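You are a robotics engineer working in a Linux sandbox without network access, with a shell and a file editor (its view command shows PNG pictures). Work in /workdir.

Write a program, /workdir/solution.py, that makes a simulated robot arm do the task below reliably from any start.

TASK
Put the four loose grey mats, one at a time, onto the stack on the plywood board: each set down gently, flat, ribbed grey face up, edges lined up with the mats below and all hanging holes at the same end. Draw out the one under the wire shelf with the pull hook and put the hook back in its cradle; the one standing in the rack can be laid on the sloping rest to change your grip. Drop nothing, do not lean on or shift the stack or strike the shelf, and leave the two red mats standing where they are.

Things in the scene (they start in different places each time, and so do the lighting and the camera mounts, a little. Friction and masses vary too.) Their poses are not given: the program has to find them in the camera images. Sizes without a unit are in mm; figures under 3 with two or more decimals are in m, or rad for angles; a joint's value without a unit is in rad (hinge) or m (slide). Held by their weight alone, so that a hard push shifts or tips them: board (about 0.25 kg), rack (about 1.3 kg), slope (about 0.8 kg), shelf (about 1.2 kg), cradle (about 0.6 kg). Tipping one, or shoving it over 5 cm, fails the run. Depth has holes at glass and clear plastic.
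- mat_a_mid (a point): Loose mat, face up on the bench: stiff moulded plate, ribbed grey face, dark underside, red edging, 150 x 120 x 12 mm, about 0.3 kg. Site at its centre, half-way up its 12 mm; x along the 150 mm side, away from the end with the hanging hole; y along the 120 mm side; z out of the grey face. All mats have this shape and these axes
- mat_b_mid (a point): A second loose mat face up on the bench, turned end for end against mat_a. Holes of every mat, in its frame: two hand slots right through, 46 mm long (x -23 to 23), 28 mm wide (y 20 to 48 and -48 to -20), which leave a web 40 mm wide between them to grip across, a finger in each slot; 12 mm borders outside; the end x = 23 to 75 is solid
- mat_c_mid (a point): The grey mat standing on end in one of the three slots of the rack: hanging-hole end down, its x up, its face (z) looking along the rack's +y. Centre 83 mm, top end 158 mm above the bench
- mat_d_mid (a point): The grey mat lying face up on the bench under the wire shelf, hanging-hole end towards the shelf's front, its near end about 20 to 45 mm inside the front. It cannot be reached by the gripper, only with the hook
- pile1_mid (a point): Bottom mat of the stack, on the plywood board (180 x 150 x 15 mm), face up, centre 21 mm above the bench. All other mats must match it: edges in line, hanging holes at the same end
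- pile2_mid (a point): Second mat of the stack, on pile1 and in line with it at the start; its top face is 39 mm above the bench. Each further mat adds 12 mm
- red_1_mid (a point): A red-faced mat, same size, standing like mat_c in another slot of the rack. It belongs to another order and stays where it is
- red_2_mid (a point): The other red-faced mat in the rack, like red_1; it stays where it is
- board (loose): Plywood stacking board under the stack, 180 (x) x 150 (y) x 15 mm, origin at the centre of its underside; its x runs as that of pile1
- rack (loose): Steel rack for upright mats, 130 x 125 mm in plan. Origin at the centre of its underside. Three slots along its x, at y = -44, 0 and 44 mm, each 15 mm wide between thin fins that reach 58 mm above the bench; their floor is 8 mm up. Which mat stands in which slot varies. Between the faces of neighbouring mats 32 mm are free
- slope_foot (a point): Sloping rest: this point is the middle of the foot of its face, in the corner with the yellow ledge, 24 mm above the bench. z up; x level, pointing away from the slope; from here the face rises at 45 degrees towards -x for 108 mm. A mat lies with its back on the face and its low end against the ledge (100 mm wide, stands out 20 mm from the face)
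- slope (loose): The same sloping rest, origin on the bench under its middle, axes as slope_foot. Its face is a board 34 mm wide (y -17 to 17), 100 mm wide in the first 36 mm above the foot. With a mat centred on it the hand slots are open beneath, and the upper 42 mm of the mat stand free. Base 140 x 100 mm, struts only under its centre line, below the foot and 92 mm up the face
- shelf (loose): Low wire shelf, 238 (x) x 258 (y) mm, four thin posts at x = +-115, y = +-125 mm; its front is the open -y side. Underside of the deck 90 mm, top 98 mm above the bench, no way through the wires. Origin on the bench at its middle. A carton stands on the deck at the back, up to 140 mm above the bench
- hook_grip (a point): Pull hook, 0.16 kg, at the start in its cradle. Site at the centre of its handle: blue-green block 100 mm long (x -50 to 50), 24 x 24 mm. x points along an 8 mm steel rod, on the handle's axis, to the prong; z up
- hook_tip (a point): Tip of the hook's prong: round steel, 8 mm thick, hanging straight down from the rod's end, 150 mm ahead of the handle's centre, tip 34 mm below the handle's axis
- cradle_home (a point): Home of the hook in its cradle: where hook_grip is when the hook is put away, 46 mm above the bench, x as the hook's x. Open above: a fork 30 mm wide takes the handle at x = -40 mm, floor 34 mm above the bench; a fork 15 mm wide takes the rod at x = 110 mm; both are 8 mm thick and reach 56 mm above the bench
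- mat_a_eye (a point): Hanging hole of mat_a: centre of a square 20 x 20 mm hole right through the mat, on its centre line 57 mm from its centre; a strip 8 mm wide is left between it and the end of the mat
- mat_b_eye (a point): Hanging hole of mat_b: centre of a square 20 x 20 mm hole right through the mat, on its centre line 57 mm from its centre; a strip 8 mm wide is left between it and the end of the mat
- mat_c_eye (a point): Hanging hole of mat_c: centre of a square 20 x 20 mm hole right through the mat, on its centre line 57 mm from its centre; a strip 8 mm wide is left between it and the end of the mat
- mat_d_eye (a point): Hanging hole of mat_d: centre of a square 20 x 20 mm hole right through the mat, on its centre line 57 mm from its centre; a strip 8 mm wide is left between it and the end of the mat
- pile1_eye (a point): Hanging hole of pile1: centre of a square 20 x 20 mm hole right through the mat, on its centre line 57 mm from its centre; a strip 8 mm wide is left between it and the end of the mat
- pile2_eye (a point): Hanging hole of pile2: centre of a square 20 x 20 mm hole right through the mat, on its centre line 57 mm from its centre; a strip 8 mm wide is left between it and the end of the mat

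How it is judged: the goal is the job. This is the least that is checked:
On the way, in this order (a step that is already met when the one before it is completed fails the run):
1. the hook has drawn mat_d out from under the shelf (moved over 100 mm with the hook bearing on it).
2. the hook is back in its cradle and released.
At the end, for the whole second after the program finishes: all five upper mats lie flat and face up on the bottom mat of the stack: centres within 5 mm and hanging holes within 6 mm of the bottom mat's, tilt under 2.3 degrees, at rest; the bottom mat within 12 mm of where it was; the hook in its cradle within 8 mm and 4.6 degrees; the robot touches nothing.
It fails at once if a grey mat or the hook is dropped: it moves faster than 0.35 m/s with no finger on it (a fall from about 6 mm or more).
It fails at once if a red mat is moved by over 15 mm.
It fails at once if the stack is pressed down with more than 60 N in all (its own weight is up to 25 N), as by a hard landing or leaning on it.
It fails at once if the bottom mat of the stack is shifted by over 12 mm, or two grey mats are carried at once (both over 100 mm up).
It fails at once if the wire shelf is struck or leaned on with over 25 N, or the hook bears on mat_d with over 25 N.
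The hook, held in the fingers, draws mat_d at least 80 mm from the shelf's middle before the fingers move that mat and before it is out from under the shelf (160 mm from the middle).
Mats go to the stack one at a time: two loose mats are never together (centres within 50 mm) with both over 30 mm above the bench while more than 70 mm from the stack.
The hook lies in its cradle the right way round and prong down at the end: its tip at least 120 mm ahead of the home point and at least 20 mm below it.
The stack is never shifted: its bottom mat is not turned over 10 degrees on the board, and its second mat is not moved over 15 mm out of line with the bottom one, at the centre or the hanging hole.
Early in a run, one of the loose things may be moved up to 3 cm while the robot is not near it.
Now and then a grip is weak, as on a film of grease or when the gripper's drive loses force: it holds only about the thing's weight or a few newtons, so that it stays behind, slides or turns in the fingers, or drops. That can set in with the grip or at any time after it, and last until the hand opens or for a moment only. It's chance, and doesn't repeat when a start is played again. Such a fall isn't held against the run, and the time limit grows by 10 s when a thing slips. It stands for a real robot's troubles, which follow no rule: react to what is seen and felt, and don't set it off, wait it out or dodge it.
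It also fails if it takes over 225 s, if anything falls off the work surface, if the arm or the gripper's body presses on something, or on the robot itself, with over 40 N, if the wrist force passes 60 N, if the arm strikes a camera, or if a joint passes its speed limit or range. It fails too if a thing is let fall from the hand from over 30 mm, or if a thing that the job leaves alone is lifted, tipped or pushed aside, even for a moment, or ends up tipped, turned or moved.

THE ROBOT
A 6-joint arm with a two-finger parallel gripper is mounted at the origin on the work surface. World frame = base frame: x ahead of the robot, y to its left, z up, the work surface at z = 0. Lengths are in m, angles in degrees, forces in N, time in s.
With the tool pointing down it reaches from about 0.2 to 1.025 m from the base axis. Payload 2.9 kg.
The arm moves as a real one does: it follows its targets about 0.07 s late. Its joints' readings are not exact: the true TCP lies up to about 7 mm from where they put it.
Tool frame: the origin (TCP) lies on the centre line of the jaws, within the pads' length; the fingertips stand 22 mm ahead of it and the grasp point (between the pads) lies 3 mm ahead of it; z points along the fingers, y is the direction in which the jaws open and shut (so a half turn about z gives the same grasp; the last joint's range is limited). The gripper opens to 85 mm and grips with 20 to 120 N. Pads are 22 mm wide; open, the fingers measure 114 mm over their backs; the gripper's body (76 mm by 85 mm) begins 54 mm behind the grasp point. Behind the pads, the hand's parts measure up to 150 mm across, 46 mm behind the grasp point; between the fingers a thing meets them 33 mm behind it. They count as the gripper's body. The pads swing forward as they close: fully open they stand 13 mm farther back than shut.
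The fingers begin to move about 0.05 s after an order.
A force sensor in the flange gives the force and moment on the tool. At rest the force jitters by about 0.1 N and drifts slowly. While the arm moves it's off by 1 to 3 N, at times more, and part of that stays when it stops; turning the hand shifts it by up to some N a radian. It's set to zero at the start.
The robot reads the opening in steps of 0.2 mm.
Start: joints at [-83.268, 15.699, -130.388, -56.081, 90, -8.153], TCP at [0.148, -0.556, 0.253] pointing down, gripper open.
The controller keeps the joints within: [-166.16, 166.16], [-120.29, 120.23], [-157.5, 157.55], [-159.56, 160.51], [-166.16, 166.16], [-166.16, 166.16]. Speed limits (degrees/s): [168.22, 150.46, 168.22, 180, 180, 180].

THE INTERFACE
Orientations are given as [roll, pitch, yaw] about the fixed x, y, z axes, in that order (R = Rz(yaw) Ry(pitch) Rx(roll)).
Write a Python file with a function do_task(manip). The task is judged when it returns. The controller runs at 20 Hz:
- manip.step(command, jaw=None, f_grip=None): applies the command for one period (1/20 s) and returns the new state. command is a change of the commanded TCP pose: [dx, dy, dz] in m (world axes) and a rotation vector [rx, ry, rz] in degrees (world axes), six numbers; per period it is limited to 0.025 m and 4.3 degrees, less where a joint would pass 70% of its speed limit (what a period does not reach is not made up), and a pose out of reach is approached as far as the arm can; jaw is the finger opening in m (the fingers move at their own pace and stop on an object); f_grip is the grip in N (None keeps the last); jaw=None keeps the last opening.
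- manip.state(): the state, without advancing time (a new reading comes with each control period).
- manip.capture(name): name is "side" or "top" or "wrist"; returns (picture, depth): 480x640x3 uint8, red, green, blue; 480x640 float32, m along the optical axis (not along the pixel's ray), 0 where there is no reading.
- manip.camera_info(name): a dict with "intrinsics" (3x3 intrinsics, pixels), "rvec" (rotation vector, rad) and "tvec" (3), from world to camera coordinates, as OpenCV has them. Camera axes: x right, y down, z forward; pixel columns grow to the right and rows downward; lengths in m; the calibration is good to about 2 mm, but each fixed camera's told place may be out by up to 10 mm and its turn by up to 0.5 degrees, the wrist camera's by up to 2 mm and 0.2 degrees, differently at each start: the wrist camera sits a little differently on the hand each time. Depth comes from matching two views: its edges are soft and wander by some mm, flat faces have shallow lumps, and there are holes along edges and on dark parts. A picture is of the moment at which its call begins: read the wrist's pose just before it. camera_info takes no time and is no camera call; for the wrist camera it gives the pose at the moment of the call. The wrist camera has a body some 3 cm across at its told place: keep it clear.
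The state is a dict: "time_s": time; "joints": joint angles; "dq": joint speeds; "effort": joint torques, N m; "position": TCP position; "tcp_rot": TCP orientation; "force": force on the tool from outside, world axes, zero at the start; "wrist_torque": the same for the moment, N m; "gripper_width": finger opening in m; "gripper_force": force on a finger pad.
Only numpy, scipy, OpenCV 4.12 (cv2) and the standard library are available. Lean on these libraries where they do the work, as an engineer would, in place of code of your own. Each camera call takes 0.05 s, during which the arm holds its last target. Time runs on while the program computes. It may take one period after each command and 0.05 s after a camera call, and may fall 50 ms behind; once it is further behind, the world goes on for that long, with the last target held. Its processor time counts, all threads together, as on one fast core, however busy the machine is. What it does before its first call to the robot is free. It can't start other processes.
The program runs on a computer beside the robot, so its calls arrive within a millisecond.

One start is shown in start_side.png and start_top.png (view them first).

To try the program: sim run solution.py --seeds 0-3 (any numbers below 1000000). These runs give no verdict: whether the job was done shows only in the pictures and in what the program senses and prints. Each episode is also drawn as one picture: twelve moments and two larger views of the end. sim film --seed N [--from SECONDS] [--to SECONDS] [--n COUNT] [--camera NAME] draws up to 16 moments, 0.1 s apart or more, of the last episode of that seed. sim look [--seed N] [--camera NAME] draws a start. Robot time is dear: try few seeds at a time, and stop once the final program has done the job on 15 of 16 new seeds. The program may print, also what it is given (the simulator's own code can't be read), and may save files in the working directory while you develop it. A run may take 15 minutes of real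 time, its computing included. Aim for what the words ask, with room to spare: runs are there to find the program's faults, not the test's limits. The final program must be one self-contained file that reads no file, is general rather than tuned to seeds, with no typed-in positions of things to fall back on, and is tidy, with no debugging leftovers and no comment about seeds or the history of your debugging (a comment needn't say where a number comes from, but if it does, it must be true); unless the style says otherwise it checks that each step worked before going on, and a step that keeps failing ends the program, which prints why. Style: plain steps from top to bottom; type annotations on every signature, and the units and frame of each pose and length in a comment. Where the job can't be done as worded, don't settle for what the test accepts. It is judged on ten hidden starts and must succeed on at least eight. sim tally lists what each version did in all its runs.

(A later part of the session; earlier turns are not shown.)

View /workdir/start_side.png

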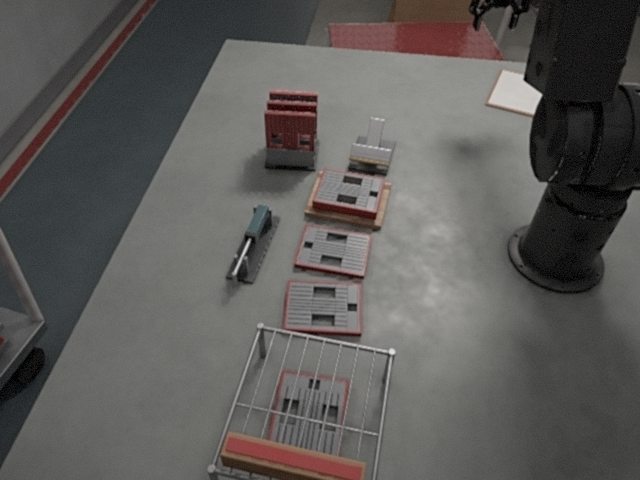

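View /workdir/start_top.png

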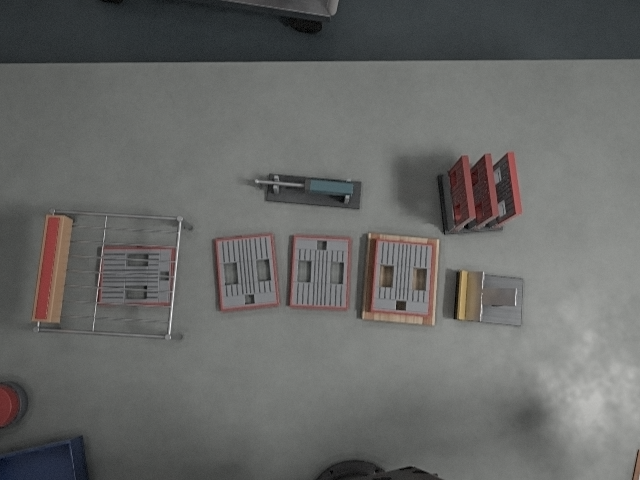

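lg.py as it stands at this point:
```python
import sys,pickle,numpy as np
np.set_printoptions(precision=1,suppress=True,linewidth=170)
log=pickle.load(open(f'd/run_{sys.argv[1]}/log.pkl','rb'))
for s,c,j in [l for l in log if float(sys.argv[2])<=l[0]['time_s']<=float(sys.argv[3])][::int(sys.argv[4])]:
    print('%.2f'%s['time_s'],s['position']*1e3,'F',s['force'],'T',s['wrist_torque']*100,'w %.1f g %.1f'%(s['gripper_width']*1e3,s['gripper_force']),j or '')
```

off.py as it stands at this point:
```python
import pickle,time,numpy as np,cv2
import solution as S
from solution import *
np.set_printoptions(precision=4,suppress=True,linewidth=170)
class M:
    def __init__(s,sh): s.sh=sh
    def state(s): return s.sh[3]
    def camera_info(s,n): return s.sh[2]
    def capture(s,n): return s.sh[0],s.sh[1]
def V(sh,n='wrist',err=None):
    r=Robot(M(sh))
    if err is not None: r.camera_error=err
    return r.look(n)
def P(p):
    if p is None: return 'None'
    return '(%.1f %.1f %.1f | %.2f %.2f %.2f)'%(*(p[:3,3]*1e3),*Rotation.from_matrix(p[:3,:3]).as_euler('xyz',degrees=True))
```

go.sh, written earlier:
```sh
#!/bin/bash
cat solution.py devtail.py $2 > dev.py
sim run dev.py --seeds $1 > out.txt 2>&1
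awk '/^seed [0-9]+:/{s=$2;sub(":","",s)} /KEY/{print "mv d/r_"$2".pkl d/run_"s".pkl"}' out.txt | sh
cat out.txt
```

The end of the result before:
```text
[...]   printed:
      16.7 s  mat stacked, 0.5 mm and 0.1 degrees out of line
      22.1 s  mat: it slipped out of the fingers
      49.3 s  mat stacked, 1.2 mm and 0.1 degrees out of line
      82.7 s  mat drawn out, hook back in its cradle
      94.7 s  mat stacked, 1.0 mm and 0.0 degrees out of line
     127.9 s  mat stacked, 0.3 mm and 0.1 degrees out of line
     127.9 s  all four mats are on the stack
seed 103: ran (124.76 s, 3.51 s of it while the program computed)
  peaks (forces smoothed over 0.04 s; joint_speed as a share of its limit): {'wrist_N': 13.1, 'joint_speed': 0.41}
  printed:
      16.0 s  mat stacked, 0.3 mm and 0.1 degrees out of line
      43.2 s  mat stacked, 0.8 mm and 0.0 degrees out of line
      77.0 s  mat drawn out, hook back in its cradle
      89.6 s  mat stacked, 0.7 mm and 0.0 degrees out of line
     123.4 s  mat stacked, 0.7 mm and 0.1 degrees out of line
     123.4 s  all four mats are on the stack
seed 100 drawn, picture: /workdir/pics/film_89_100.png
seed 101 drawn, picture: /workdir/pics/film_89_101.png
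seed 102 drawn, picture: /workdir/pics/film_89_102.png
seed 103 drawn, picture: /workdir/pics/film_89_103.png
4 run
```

```bash
cd /workdir; cat > ends.py <<'E'
import sys,glob,cv2,numpy as np,os
ims=[]
for s in range(int(sys.argv[1]),int(sys.argv[2])+1):
    f=max(glob.glob(f'pics/film_*_{s}.png'),key=os.path.getmtime);im=cv2.imread(f)[675:].copy();cv2.putText(im,str(s),(10,50),0,1,(0,255,255),2);ims.append(im)
cv2.imwrite('m.png',np.vstack([np.hstack(ims[i:i+2]) for i in range(0,len(ims),2)]))
E
python3 ends.py 100 103; sim film --seed 101 --from 94 --to 109 --n 16 --camera wrist
```

View /workdir/m.png

```text
picture: /workdir/pics/part_2_101.png
```

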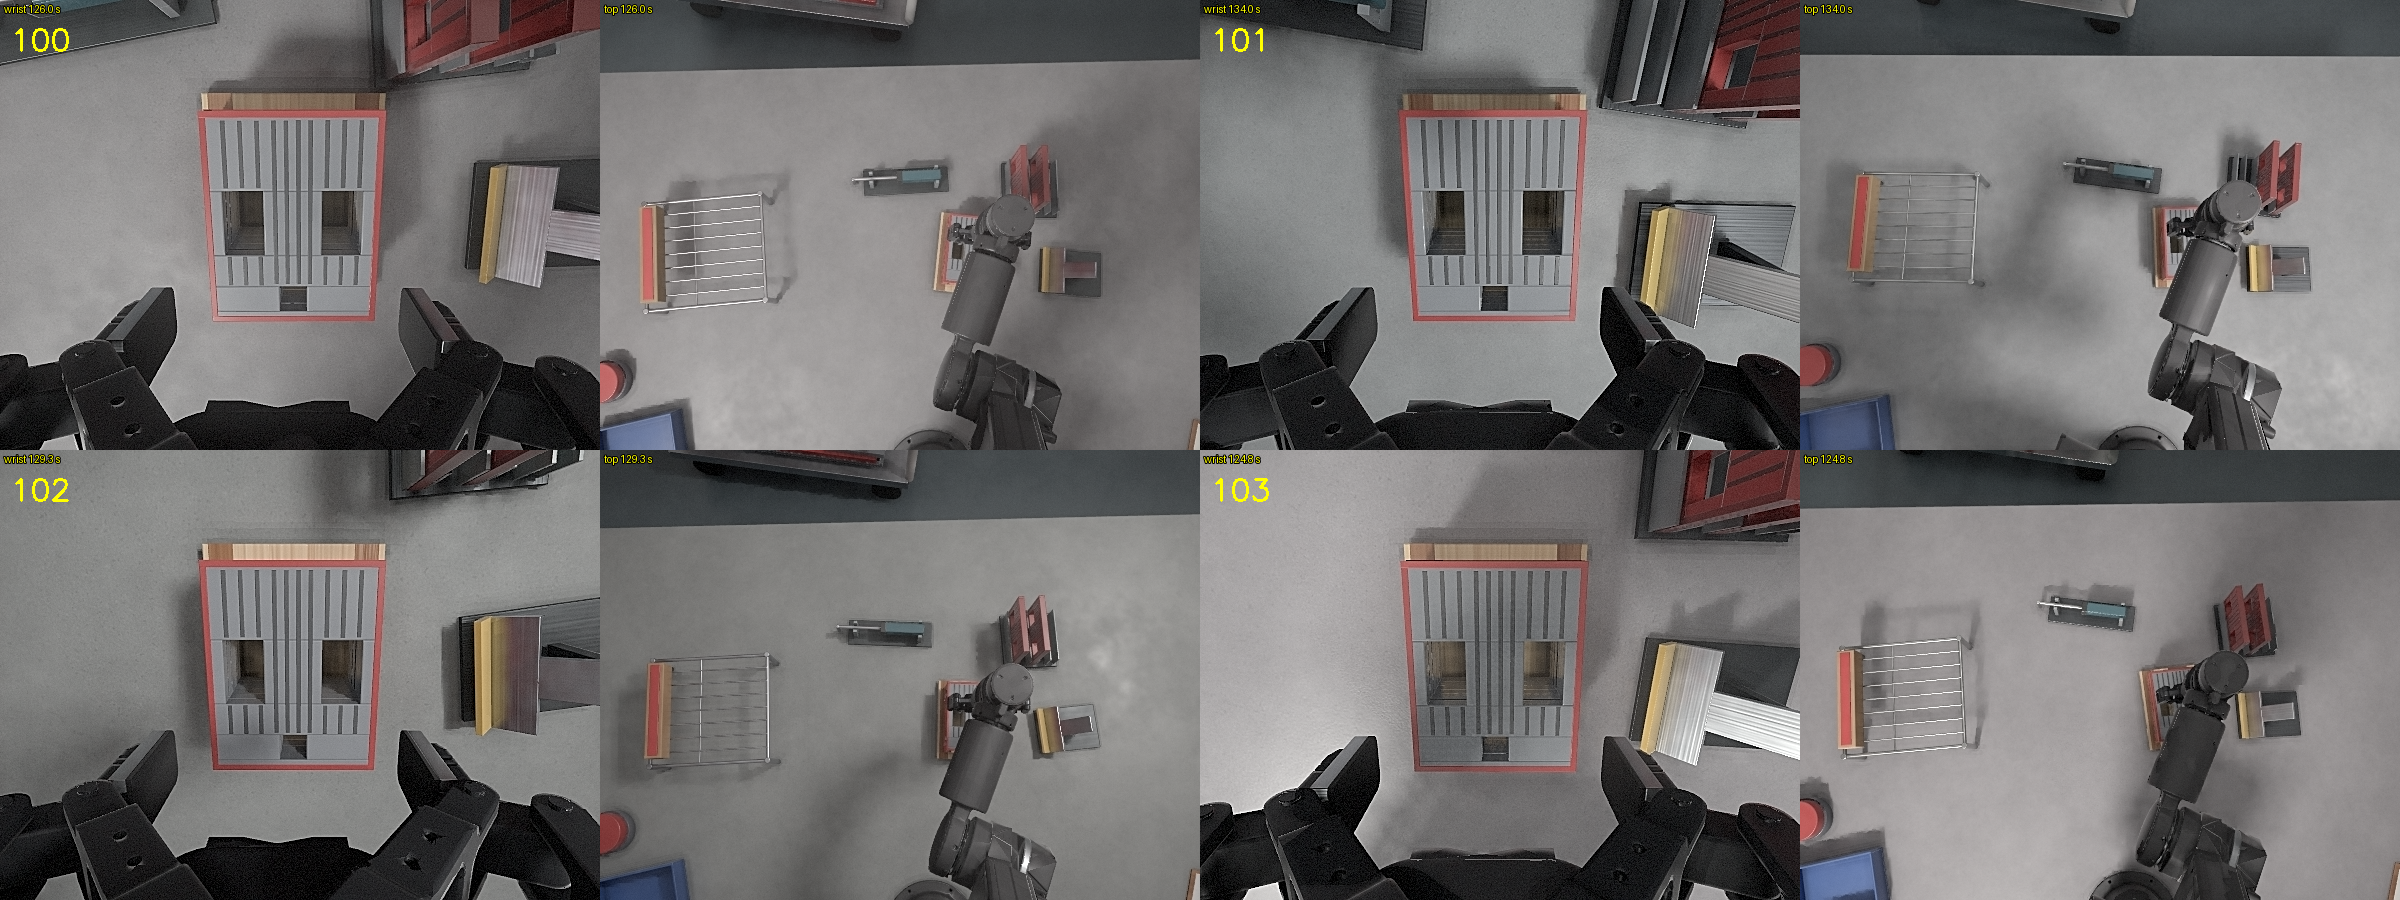

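```bash
cd /workdir; python3 - <<'E'
import pickle,numpy as np
for s in (8,41,53):
    log=pickle.load(open(f'd/run_{s}/log.pkl','rb'));F=np.array([l[0]['force'] for l in log]);T=[l[0]['time_s'] for l in log]
    from scipy.ndimage import median_filter
    D=np.linalg.norm(F-median_filter(F,(25,1)),axis=1);o=[]
    for k in range(6):
        i=D.argmax();o.append('%.1fN t%.1f %s'%(D[i],T[i],(log[i][0]['position']*1e3).round()));D[max(0,i-20):i+20]=0
    print(s,*o,sep='\n   ')
E
python3 lg.py 53 138.3 141.3 2
```

```text
8
   14.2N t124.3 [ 645. -207.  153.]
   14.1N t31.2 [458.  56.  26.]
   13.8N t116.8 [ 638. -208.  153.]
   13.5N t20.2 [459. -80.  66.]
   12.0N t9.2 [508. 217.  27.]
   9.6N t149.4 [460. -95. 102.]
41
   12.9N t102.4 [ 625. -230.  153.]
   11.0N t61.9 [665.  97.  58.]
   10.5N t19.1 [505.  24.  46.]
   9.8N t31.2 [480. 216.  28.]
   9.1N t9.2 [515.  61.  27.]
   8.2N t24.0 [ 493. -100.   67.]
53
   17.3N t128.8 [ 636. -314.  153.]
   16.2N t139.0 [ 636. -313.  153.]
   13.4N t35.4 [437.  48.  27.]
   13.1N t85.1 [680.  68.  58.]
   9.6N t132.2 [ 637. -314.  153.]
   8.4N t178.3 [ 459. -211.   91.]
138.32 [ 636.4 -313.1  152.8] F [-1.5 -3.3  0.6] T [ 2.5 -1.8 -3.8] w 27.1 g 0.0 
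138.42 [ 636.4 -313.1  152.8] F [-1.4 -3.7  0.5] T [ 1.9 -2.5 -2.8] w 13.7 g 0.0 
138.52 [ 636.5 -313.2  153. ] F [-1.2 -4.6  1.4] T [-32.9   6.1  -2.4] w 11.1 g 58.6 
138.62 [ 636.5 -313.2  153. ] F [-1.6 -4.7  1. ] T [-31.6   5.1  -1.3] w 11.1 g 58.6 
138.72 [ 636.5 -313.2  153. ] F [-1.2 -4.6  1.2] T [-31.9   4.9  -1.4] w 11.1 g 58.6 
138.82 [ 636.5 -313.2  153. ] F [-1.4 -4.6  1.1] T [-31.9   4.5  -1. ] w 11.1 g 58.6 
138.92 [ 636.5 -313.2  152.9] F [-0.6 -5.1  4.3] T [-39.7  -6.1   0. ] w 11.1 g 58.8 
139.02 [ 636.1 -312.9  153. ] F [ 0.7 -8.8  6. ] T [-131.3  -47.1   -1.8] w 11.1 g 59.2 
139.12 [ 635.1 -312.3  153.5] F [-1.6 -6.8 -3.8] T [-98.9  -0.8  -3.7] w 11.1 g 58.3 
139.22 [ 634.8 -312.1  156.8] F [-1.8 -5.7 -3.6] T [-77.4   7.6  -3.4] w 11.1 g 58.5 
139.32 [ 634.9 -312.1  161.1] F [-2.1 -4.9 -2.8] T [-50.7   5.5  -3.3] w 11.1 g 58.6 
139.42 [ 634.9 -312.1  164.2] F [-1.7 -4.6 -3.4] T [-43.4   3.6  -5.1] w 11.1 g 58.7 
139.52 [ 634.8 -312.   165.9] F [-1.4 -5.2 -3.5] T [-57.    4.8  -4.4] w 11.1 g 58.5 
139.62 [ 634.9 -312.1  166.5] F [-1.8 -4.5 -3.4] T [-34.    9.3  -5.8] w 11.1 g 58.7 
139.72 [ 635.7 -312.6  167.3] F [-1.7 -3.7 -3.4] T [-1.2 -2.4 -2.2] w 11.1 g 58.6 
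139.82 [ 636.1 -312.9  167.7] F [-1.5 -3.6 -3.3] T [-1.5 -2.1 -3.5] w 11.1 g 58.7 
139.92 [ 636.3 -312.8  167.8] F [-1.7 -3.4 -3.2] T [ 0.4 -3.2 -3.7] w 11.1 g 58.7 
140.02 [ 636.4 -312.8  167.9] F [-1.3 -3.4 -3.1] T [-0.2 -1.5 -2.3] w 11.1 g 58.7 
140.17 [ 636.3 -312.7  167.9] F [-1.6 -3.8 -3.4] T [-2.5 -3.7 -2.6] w 11.1 g 58.6 
140.27 [ 635.3 -312.1  172. ] F [-1.9 -7.4 -5.3] T [-104.1    9.5   -3.5] w 11.1 g 58.3 
140.37 [ 635.3 -312.1  186.8] F [-1.3 -6.1 -4. ] T [-83.2   8.3  -2.8] w 11.1 g 58.6 
140.47 [ 635.6 -312.2  209.6] F [-0.9 -2.5 -3.2] T [-5.5 -0.8 -2.7] w 11.1 g 58.7 
140.57 [ 635.8 -312.3  236.8] F [-1.8 -3.6 -4.2] T [-0.2 -1.8 -2.2] w 11.1 g 58.7 
140.67 [ 636.1 -312.5  265.5] F [-2.  -3.5 -3.1] T [-1.3 -0.4 -2.3] w 11.1 g 58.7 
140.77 [ 636.5 -312.8  292.7] F [-1.6 -2.8 -2.2] T [-0.9 -0.4 -1.8] w 11.1 g 58.7 
140.87 [ 636.8 -313.   315.3] F [-1.4 -3.  -2.1] T [-0.1 -0.5 -2.7] w 11.1 g 58.7 
140.97 [ 637.2 -313.3  331. ] F [-1.2 -3.2 -2.2] T [-0.6  0.9 -3. ] w 11.1 g 58.7 
141.07 [ 637.4 -313.4  337.3] F [-1.4 -4.  -1.8] T [-2.6 -3.6 -2.5] w 11.1 g 58.8 
141.17 [ 636.3 -311.5  335.1] F [-0.7 -2.8 -1.9] T [ 2.2 -7.2 -3.4] w 11.1 g 58.7 
141.27 [ 631.3 -310.2  331.6] F [-0.  -3.  -3.2] T [  0.5 -11.4  -4.5] w 11.1 g 58.8
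```

```bash
cd /workdir; sim run solution.py --seeds 104-107 | grep -v drawn; sim run solution.py --seeds 108-111 | grep -v drawn; python3 ends.py 104 111
```

View /workdir/m.png

```text
seed 104: ran (94.79 s, 3.49 s of it while the program computed)
  peaks (forces smoothed over 0.04 s; joint_speed as a share of its limit): {'wrist_N': 10.4, 'joint_speed': 0.41}
  printed:
      17.2 s  mat stacked, 0.6 mm and 0.1 degrees out of line
      43.7 s  mat stacked, 1.1 mm and 0.0 degrees out of line
      87.8 s  mat stacked, 1.0 mm and 0.0 degrees out of line
      93.4 s  stopped: the grey mat is not to be seen in the rack
seed 105: ran (133.49 s, 3.59 s of it while the program computed)
  peaks (forces smoothed over 0.04 s; joint_speed as a share of its limit): {'wrist_N': 12.45, 'joint_speed': 0.41}
  printed:
      15.9 s  mat stacked, 0.2 mm and 0.1 degrees out of line
      43.1 s  mat stacked, 0.6 mm and 0.1 degrees out of line
      80.5 s  mat: it slipped out of the fingers
      86.1 s  mat: it slipped out of the fingers
      99.0 s  mat stacked, 0.6 mm and 0.0 degrees out of line
     132.0 s  mat stacked, 0.7 mm and 0.1 degrees out of line
     132.0 s  all four mats are on the stack
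seed 106: ran (125.95 s, 4.05 s of it while the program computed)
  peaks (forces smoothed over 0.04 s; joint_speed as a share of its limit): {'wrist_N': 12.92, 'joint_speed': 0.41}
  printed:
      17.4 s  mat stacked, 0.5 mm and 0.1 degrees out of line
      44.6 s  mat stacked, 0.8 mm and 0.1 degrees out of line
      90.3 s  mat stacked, 0.9 mm and 0.1 degrees out of line
     124.6 s  mat stacked, 0.6 mm and 0.2 degrees out of line
     124.6 s  all four mats are on the stack
seed 107: ran (124.89 s, 3.84 s of it while the program computed)
  peaks (forces smoothed over 0.04 s; joint_speed as a share of its limit): {'wrist_N': 11.93, 'joint_speed': 0.41}
  printed:
      16.9 s  mat stacked, 0.5 mm and 0.1 degrees out of line
      44.2 s  mat stacked, 0.7 mm and 0.1 degrees out of line
      89.0 s  mat stacked, 0.7 mm and 0.0 degrees out of line
     123.5 s  mat stacked, 0.4 mm and 0.1 degrees out of line
     123.5 s  all four mats are on the stack
4 run
seed 108: ran (127.01 s, 3.56 s of it while the program computed)
  peaks (forces smoothed over 0.04 s; joint_speed as a share of its limit): {'wrist_N': 10.81, 'joint_speed': 0.41}
  printed:
      16.9 s  mat stacked, 0.5 mm and 0.1 degrees out of line
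      44.2 s  mat stacked, 0.7 mm and 0.0 degrees out of line
      90.3 s  mat stacked, 0.9 mm and 0.0 degrees out of line
     125.5 s  mat stacked, 0.8 mm and 0.1 degrees out of line
     125.5 s  all four mats are on the stack
seed 109: ran (141.41 s, 4.76 s of it while the program computed)
  peaks (forces smoothed over 0.04 s; joint_speed as a share of its limit): {'wrist_N': 13.04, 'joint_speed': 0.41}
  printed:
      17.8 s  mat stacked, 0.8 mm and 0.1 degrees out of line
      23.4 s  the mat is slipping: putting it back for a fresh grip
      32.8 s  mat: it slipped out of the fingers
      60.3 s  mat stacked, 1.3 mm and 0.1 degrees out of line
     105.2 s  mat stacked, 1.3 mm and 0.0 degrees out of line
     140.0 s  mat stacked, 1.1 mm and 0.1 degrees out of line
     140.0 s  all four mats are on the stack
seed 110: ran (125.71 s, 3.31 s of it while the program computed)
  peaks (forces smoothed over 0.04 s; joint_speed as a share of its limit): {'wrist_N': 12.07, 'joint_speed': 0.41}
  printed:
      16.8 s  mat stacked, 0.6 mm and 0.1 degrees out of line
      44.3 s  mat stacked, 1.1 mm and 0.0 degrees out of line
      89.8 s  mat stacked, 1.1 mm and 0.0 degrees out of line
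     124.3 s  mat stacked, 0.8 mm and 0.2 degrees out of line
     124.3 s  all four mats are on the stack
seed 111: ran (97.77 s, 3.48 s of it while the program computed)
  peaks (forces smoothed over 0.04 s; joint_speed as a share of its limit): {'wrist_N': 8.44, 'joint_speed': 0.41}
  printed:
      15.5 s  mat stacked, 0.5 mm and 0.1 degrees out of line
      44.8 s  mat stacked, 0.8 mm and 0.1 degrees out of line
      90.7 s  mat stacked, 0.9 mm and 0.0 degrees out of line
      96.4 s  stopped: the grey mat is not to be seen in the rack
4 run
```

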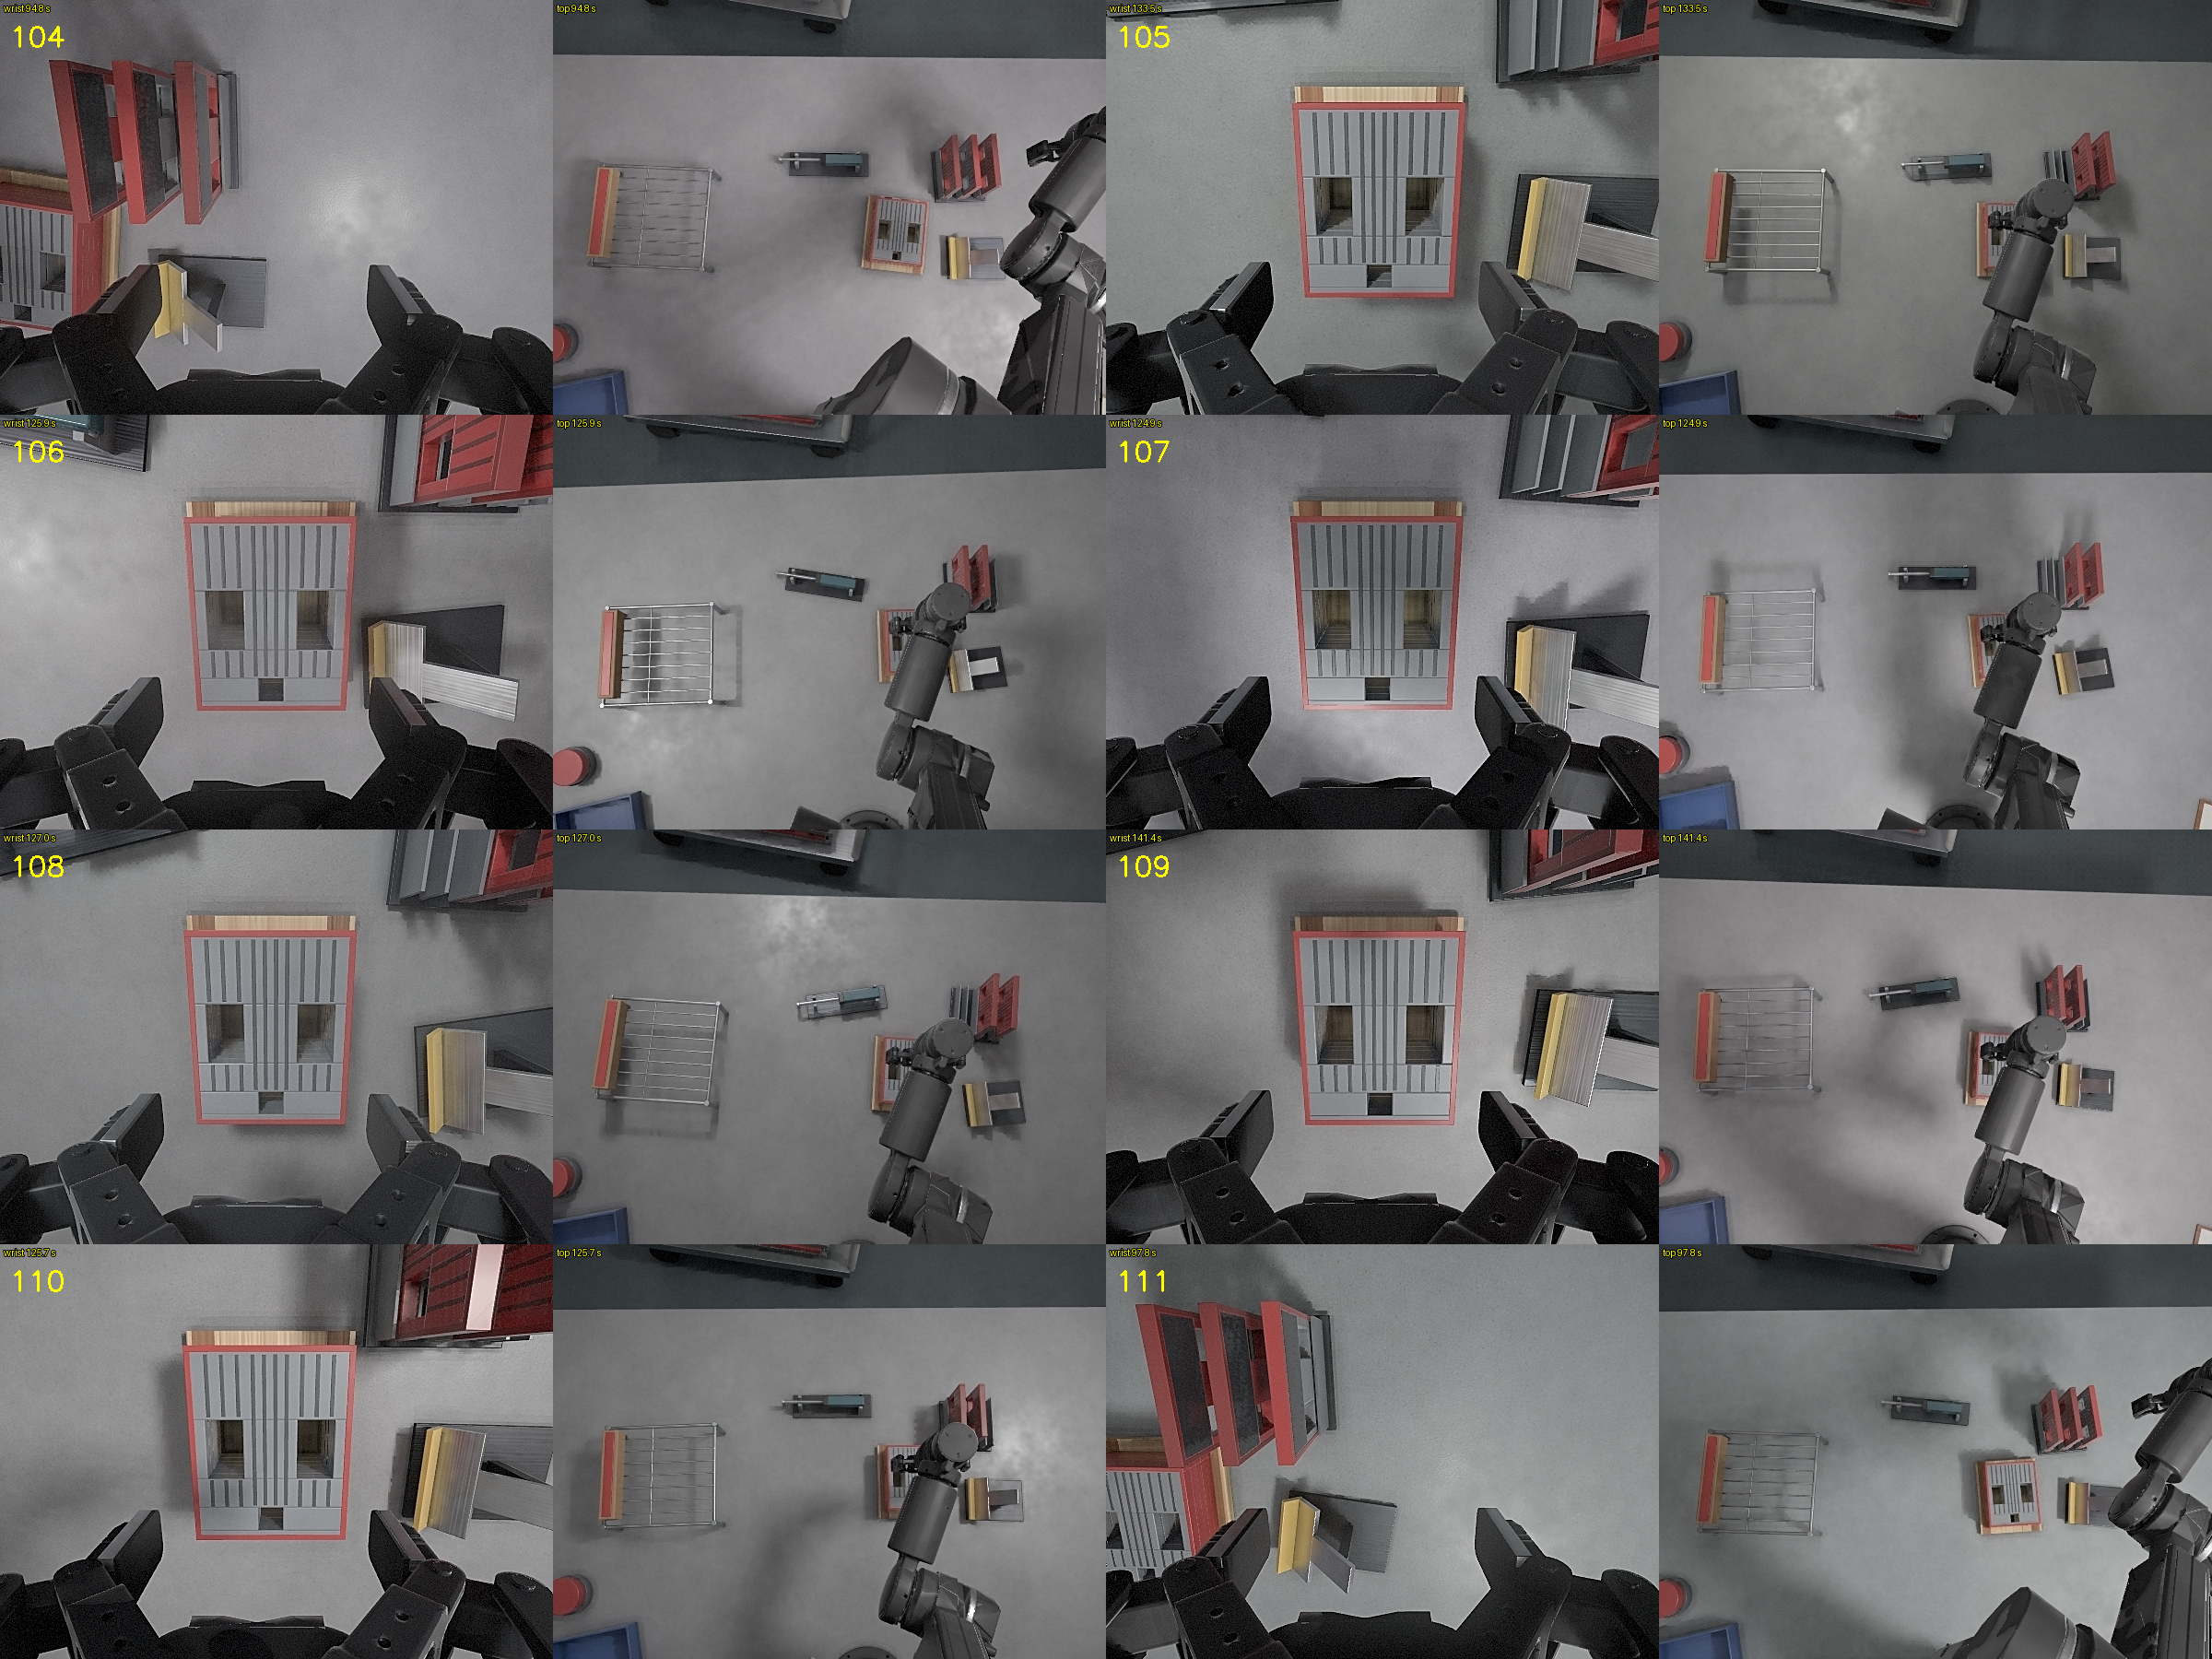

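```bash
cd /workdir; cat > only_r.py <<'E'
def stack_all(robot):
    robot.calibrate_camera()
    scene = survey(look_from_top(robot))
    rack=scene.rack
    tool = easier(raised(rack, 0.15) @ turn("x", 180)) @ shift(-0.04)
    across = rack[:3, 1] * np.sign(rack[:3, 1] @ scene.slope[:3, 0])
    for side in (-.11,0.11, 0.145):
        robot.look_from(shift(*(side * across)) @ tool)
E
./go.sh 104 only_r.py >/dev/null; ./go.sh 111 only_r.py > /dev/null; ./go.sh 16-37 only_r.py | grep -c ran
cat > t6.py <<'E'
from off import *
import warnings;warnings.simplefilter('ignore')
ims=[]
for seed in [104,111,*range(16,38)]:
    L=lambda k:pickle.load(open(f'd/run_{seed}/{k}.pkl','rb'))
    rack=rack_from_top(look_from_top(Robot(M(L(1)))).cloud(1));print(seed,end=' ')
    for k in (3,4,2):
        v=V(L(k));cap=[];s0=v.sample
        v.sample=lambda im,f,sp:(cap.append((s0(im,f,sp),s0(v.redness(),f,sp))),cap[-1][0])[1]
        m=find_standing_grey_mat(v,rack)
        print('| %s'%('ok' if m is not None else '--'),*['%3.0f/%.2f'%(np.nanpercentile(c,60),np.nanpercentile(r,60)) for c,r in cap],end=' ')
    print();ims.append(L(3)[0][20:340,330:640,::-1])
cv2.imwrite('m.png',np.vstack([np.hstack(ims[i:i+6]) for i in range(0,24,6)]))
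E
python3 t6.py
```

View /workdir/m.png

```text
22
104 | --  34/0.17  14/0.07  26/0.10 | --  35/0.19  16/0.08  30/0.12 | --   3/0.02   9/0.05   4/0.01 
111 | --  16/0.08  31/0.16  20/0.08 | --  17/0.09  36/0.20  23/0.09 | --   6/0.04   1/0.01   0/0.00 
16 | --  29/0.13  13/0.06  23/0.09 | --  30/0.14  15/0.07  28/0.12 | --   2/0.01  10/0.07  -4/-0.01 
17 | ok  64/0.31  58/0.23   2/0.00 | ok  64/0.32  58/0.26   2/0.01 | --  19/0.17  16/0.10   1/0.00 
18 | ok  64/0.27   4/0.02  34/0.09 | ok  68/0.29   6/0.02  42/0.13 | --   2/0.02  20/0.16  -2/-0.01 
19 | ok  40/0.23   6/0.03  32/0.12 | ok  39/0.23   9/0.05  39/0.16 | --   1/0.01   9/0.06  -0/-0.00 
20 | ok  53/0.33  35/0.16   1/0.00 | ok  48/0.34  38/0.20   1/0.00 | --   7/0.04   7/0.03  -1/-0.00 
21 | ok   4/0.02  66/0.25  42/0.11 | ok   4/0.02  71/0.29  53/0.16 | --  19/0.17   2/0.01  -0/-0.00 
22 | ok  82/0.28  70/0.23   2/0.00 | ok  81/0.30  74/0.26   2/0.00 | ok  22/0.17  21/0.12   1/0.01 
23 | ok  45/0.31  33/0.18  -0/-0.00 | ok  43/0.34  33/0.20  -0/-0.00 | --   6/0.04   8/0.05  -1/-0.00 
24 | ok  82/0.30   5/0.01  72/0.17 | ok  79/0.31   7/0.02  82/0.22 | --   3/0.02  21/0.11   2/0.01 
mv: cannot stat 'd/r_42876': No such file or directory
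mv: cannot stat 'd/r_42877': No such file or directory
Traceback (most recent call last):
  File "/workdir/t6.py", line 6, in <module>
    rack=rack_from_top(look_from_top(Robot(M(L(1)))).cloud(1));print(seed,end=' ')
                                             ~^^^
  File "/workdir/t6.py", line 5, in <lambda>
    L=lambda k:pickle.load(open(f'd/run_{seed}/{k}.pkl','rb'))
                           ~~~~^^^^^^^^^^^^^^^^^^^^^^^^^^^^^^
FileNotFoundError: [Errno 2] No such file or directory: 'd/run_25/1.pkl'
```

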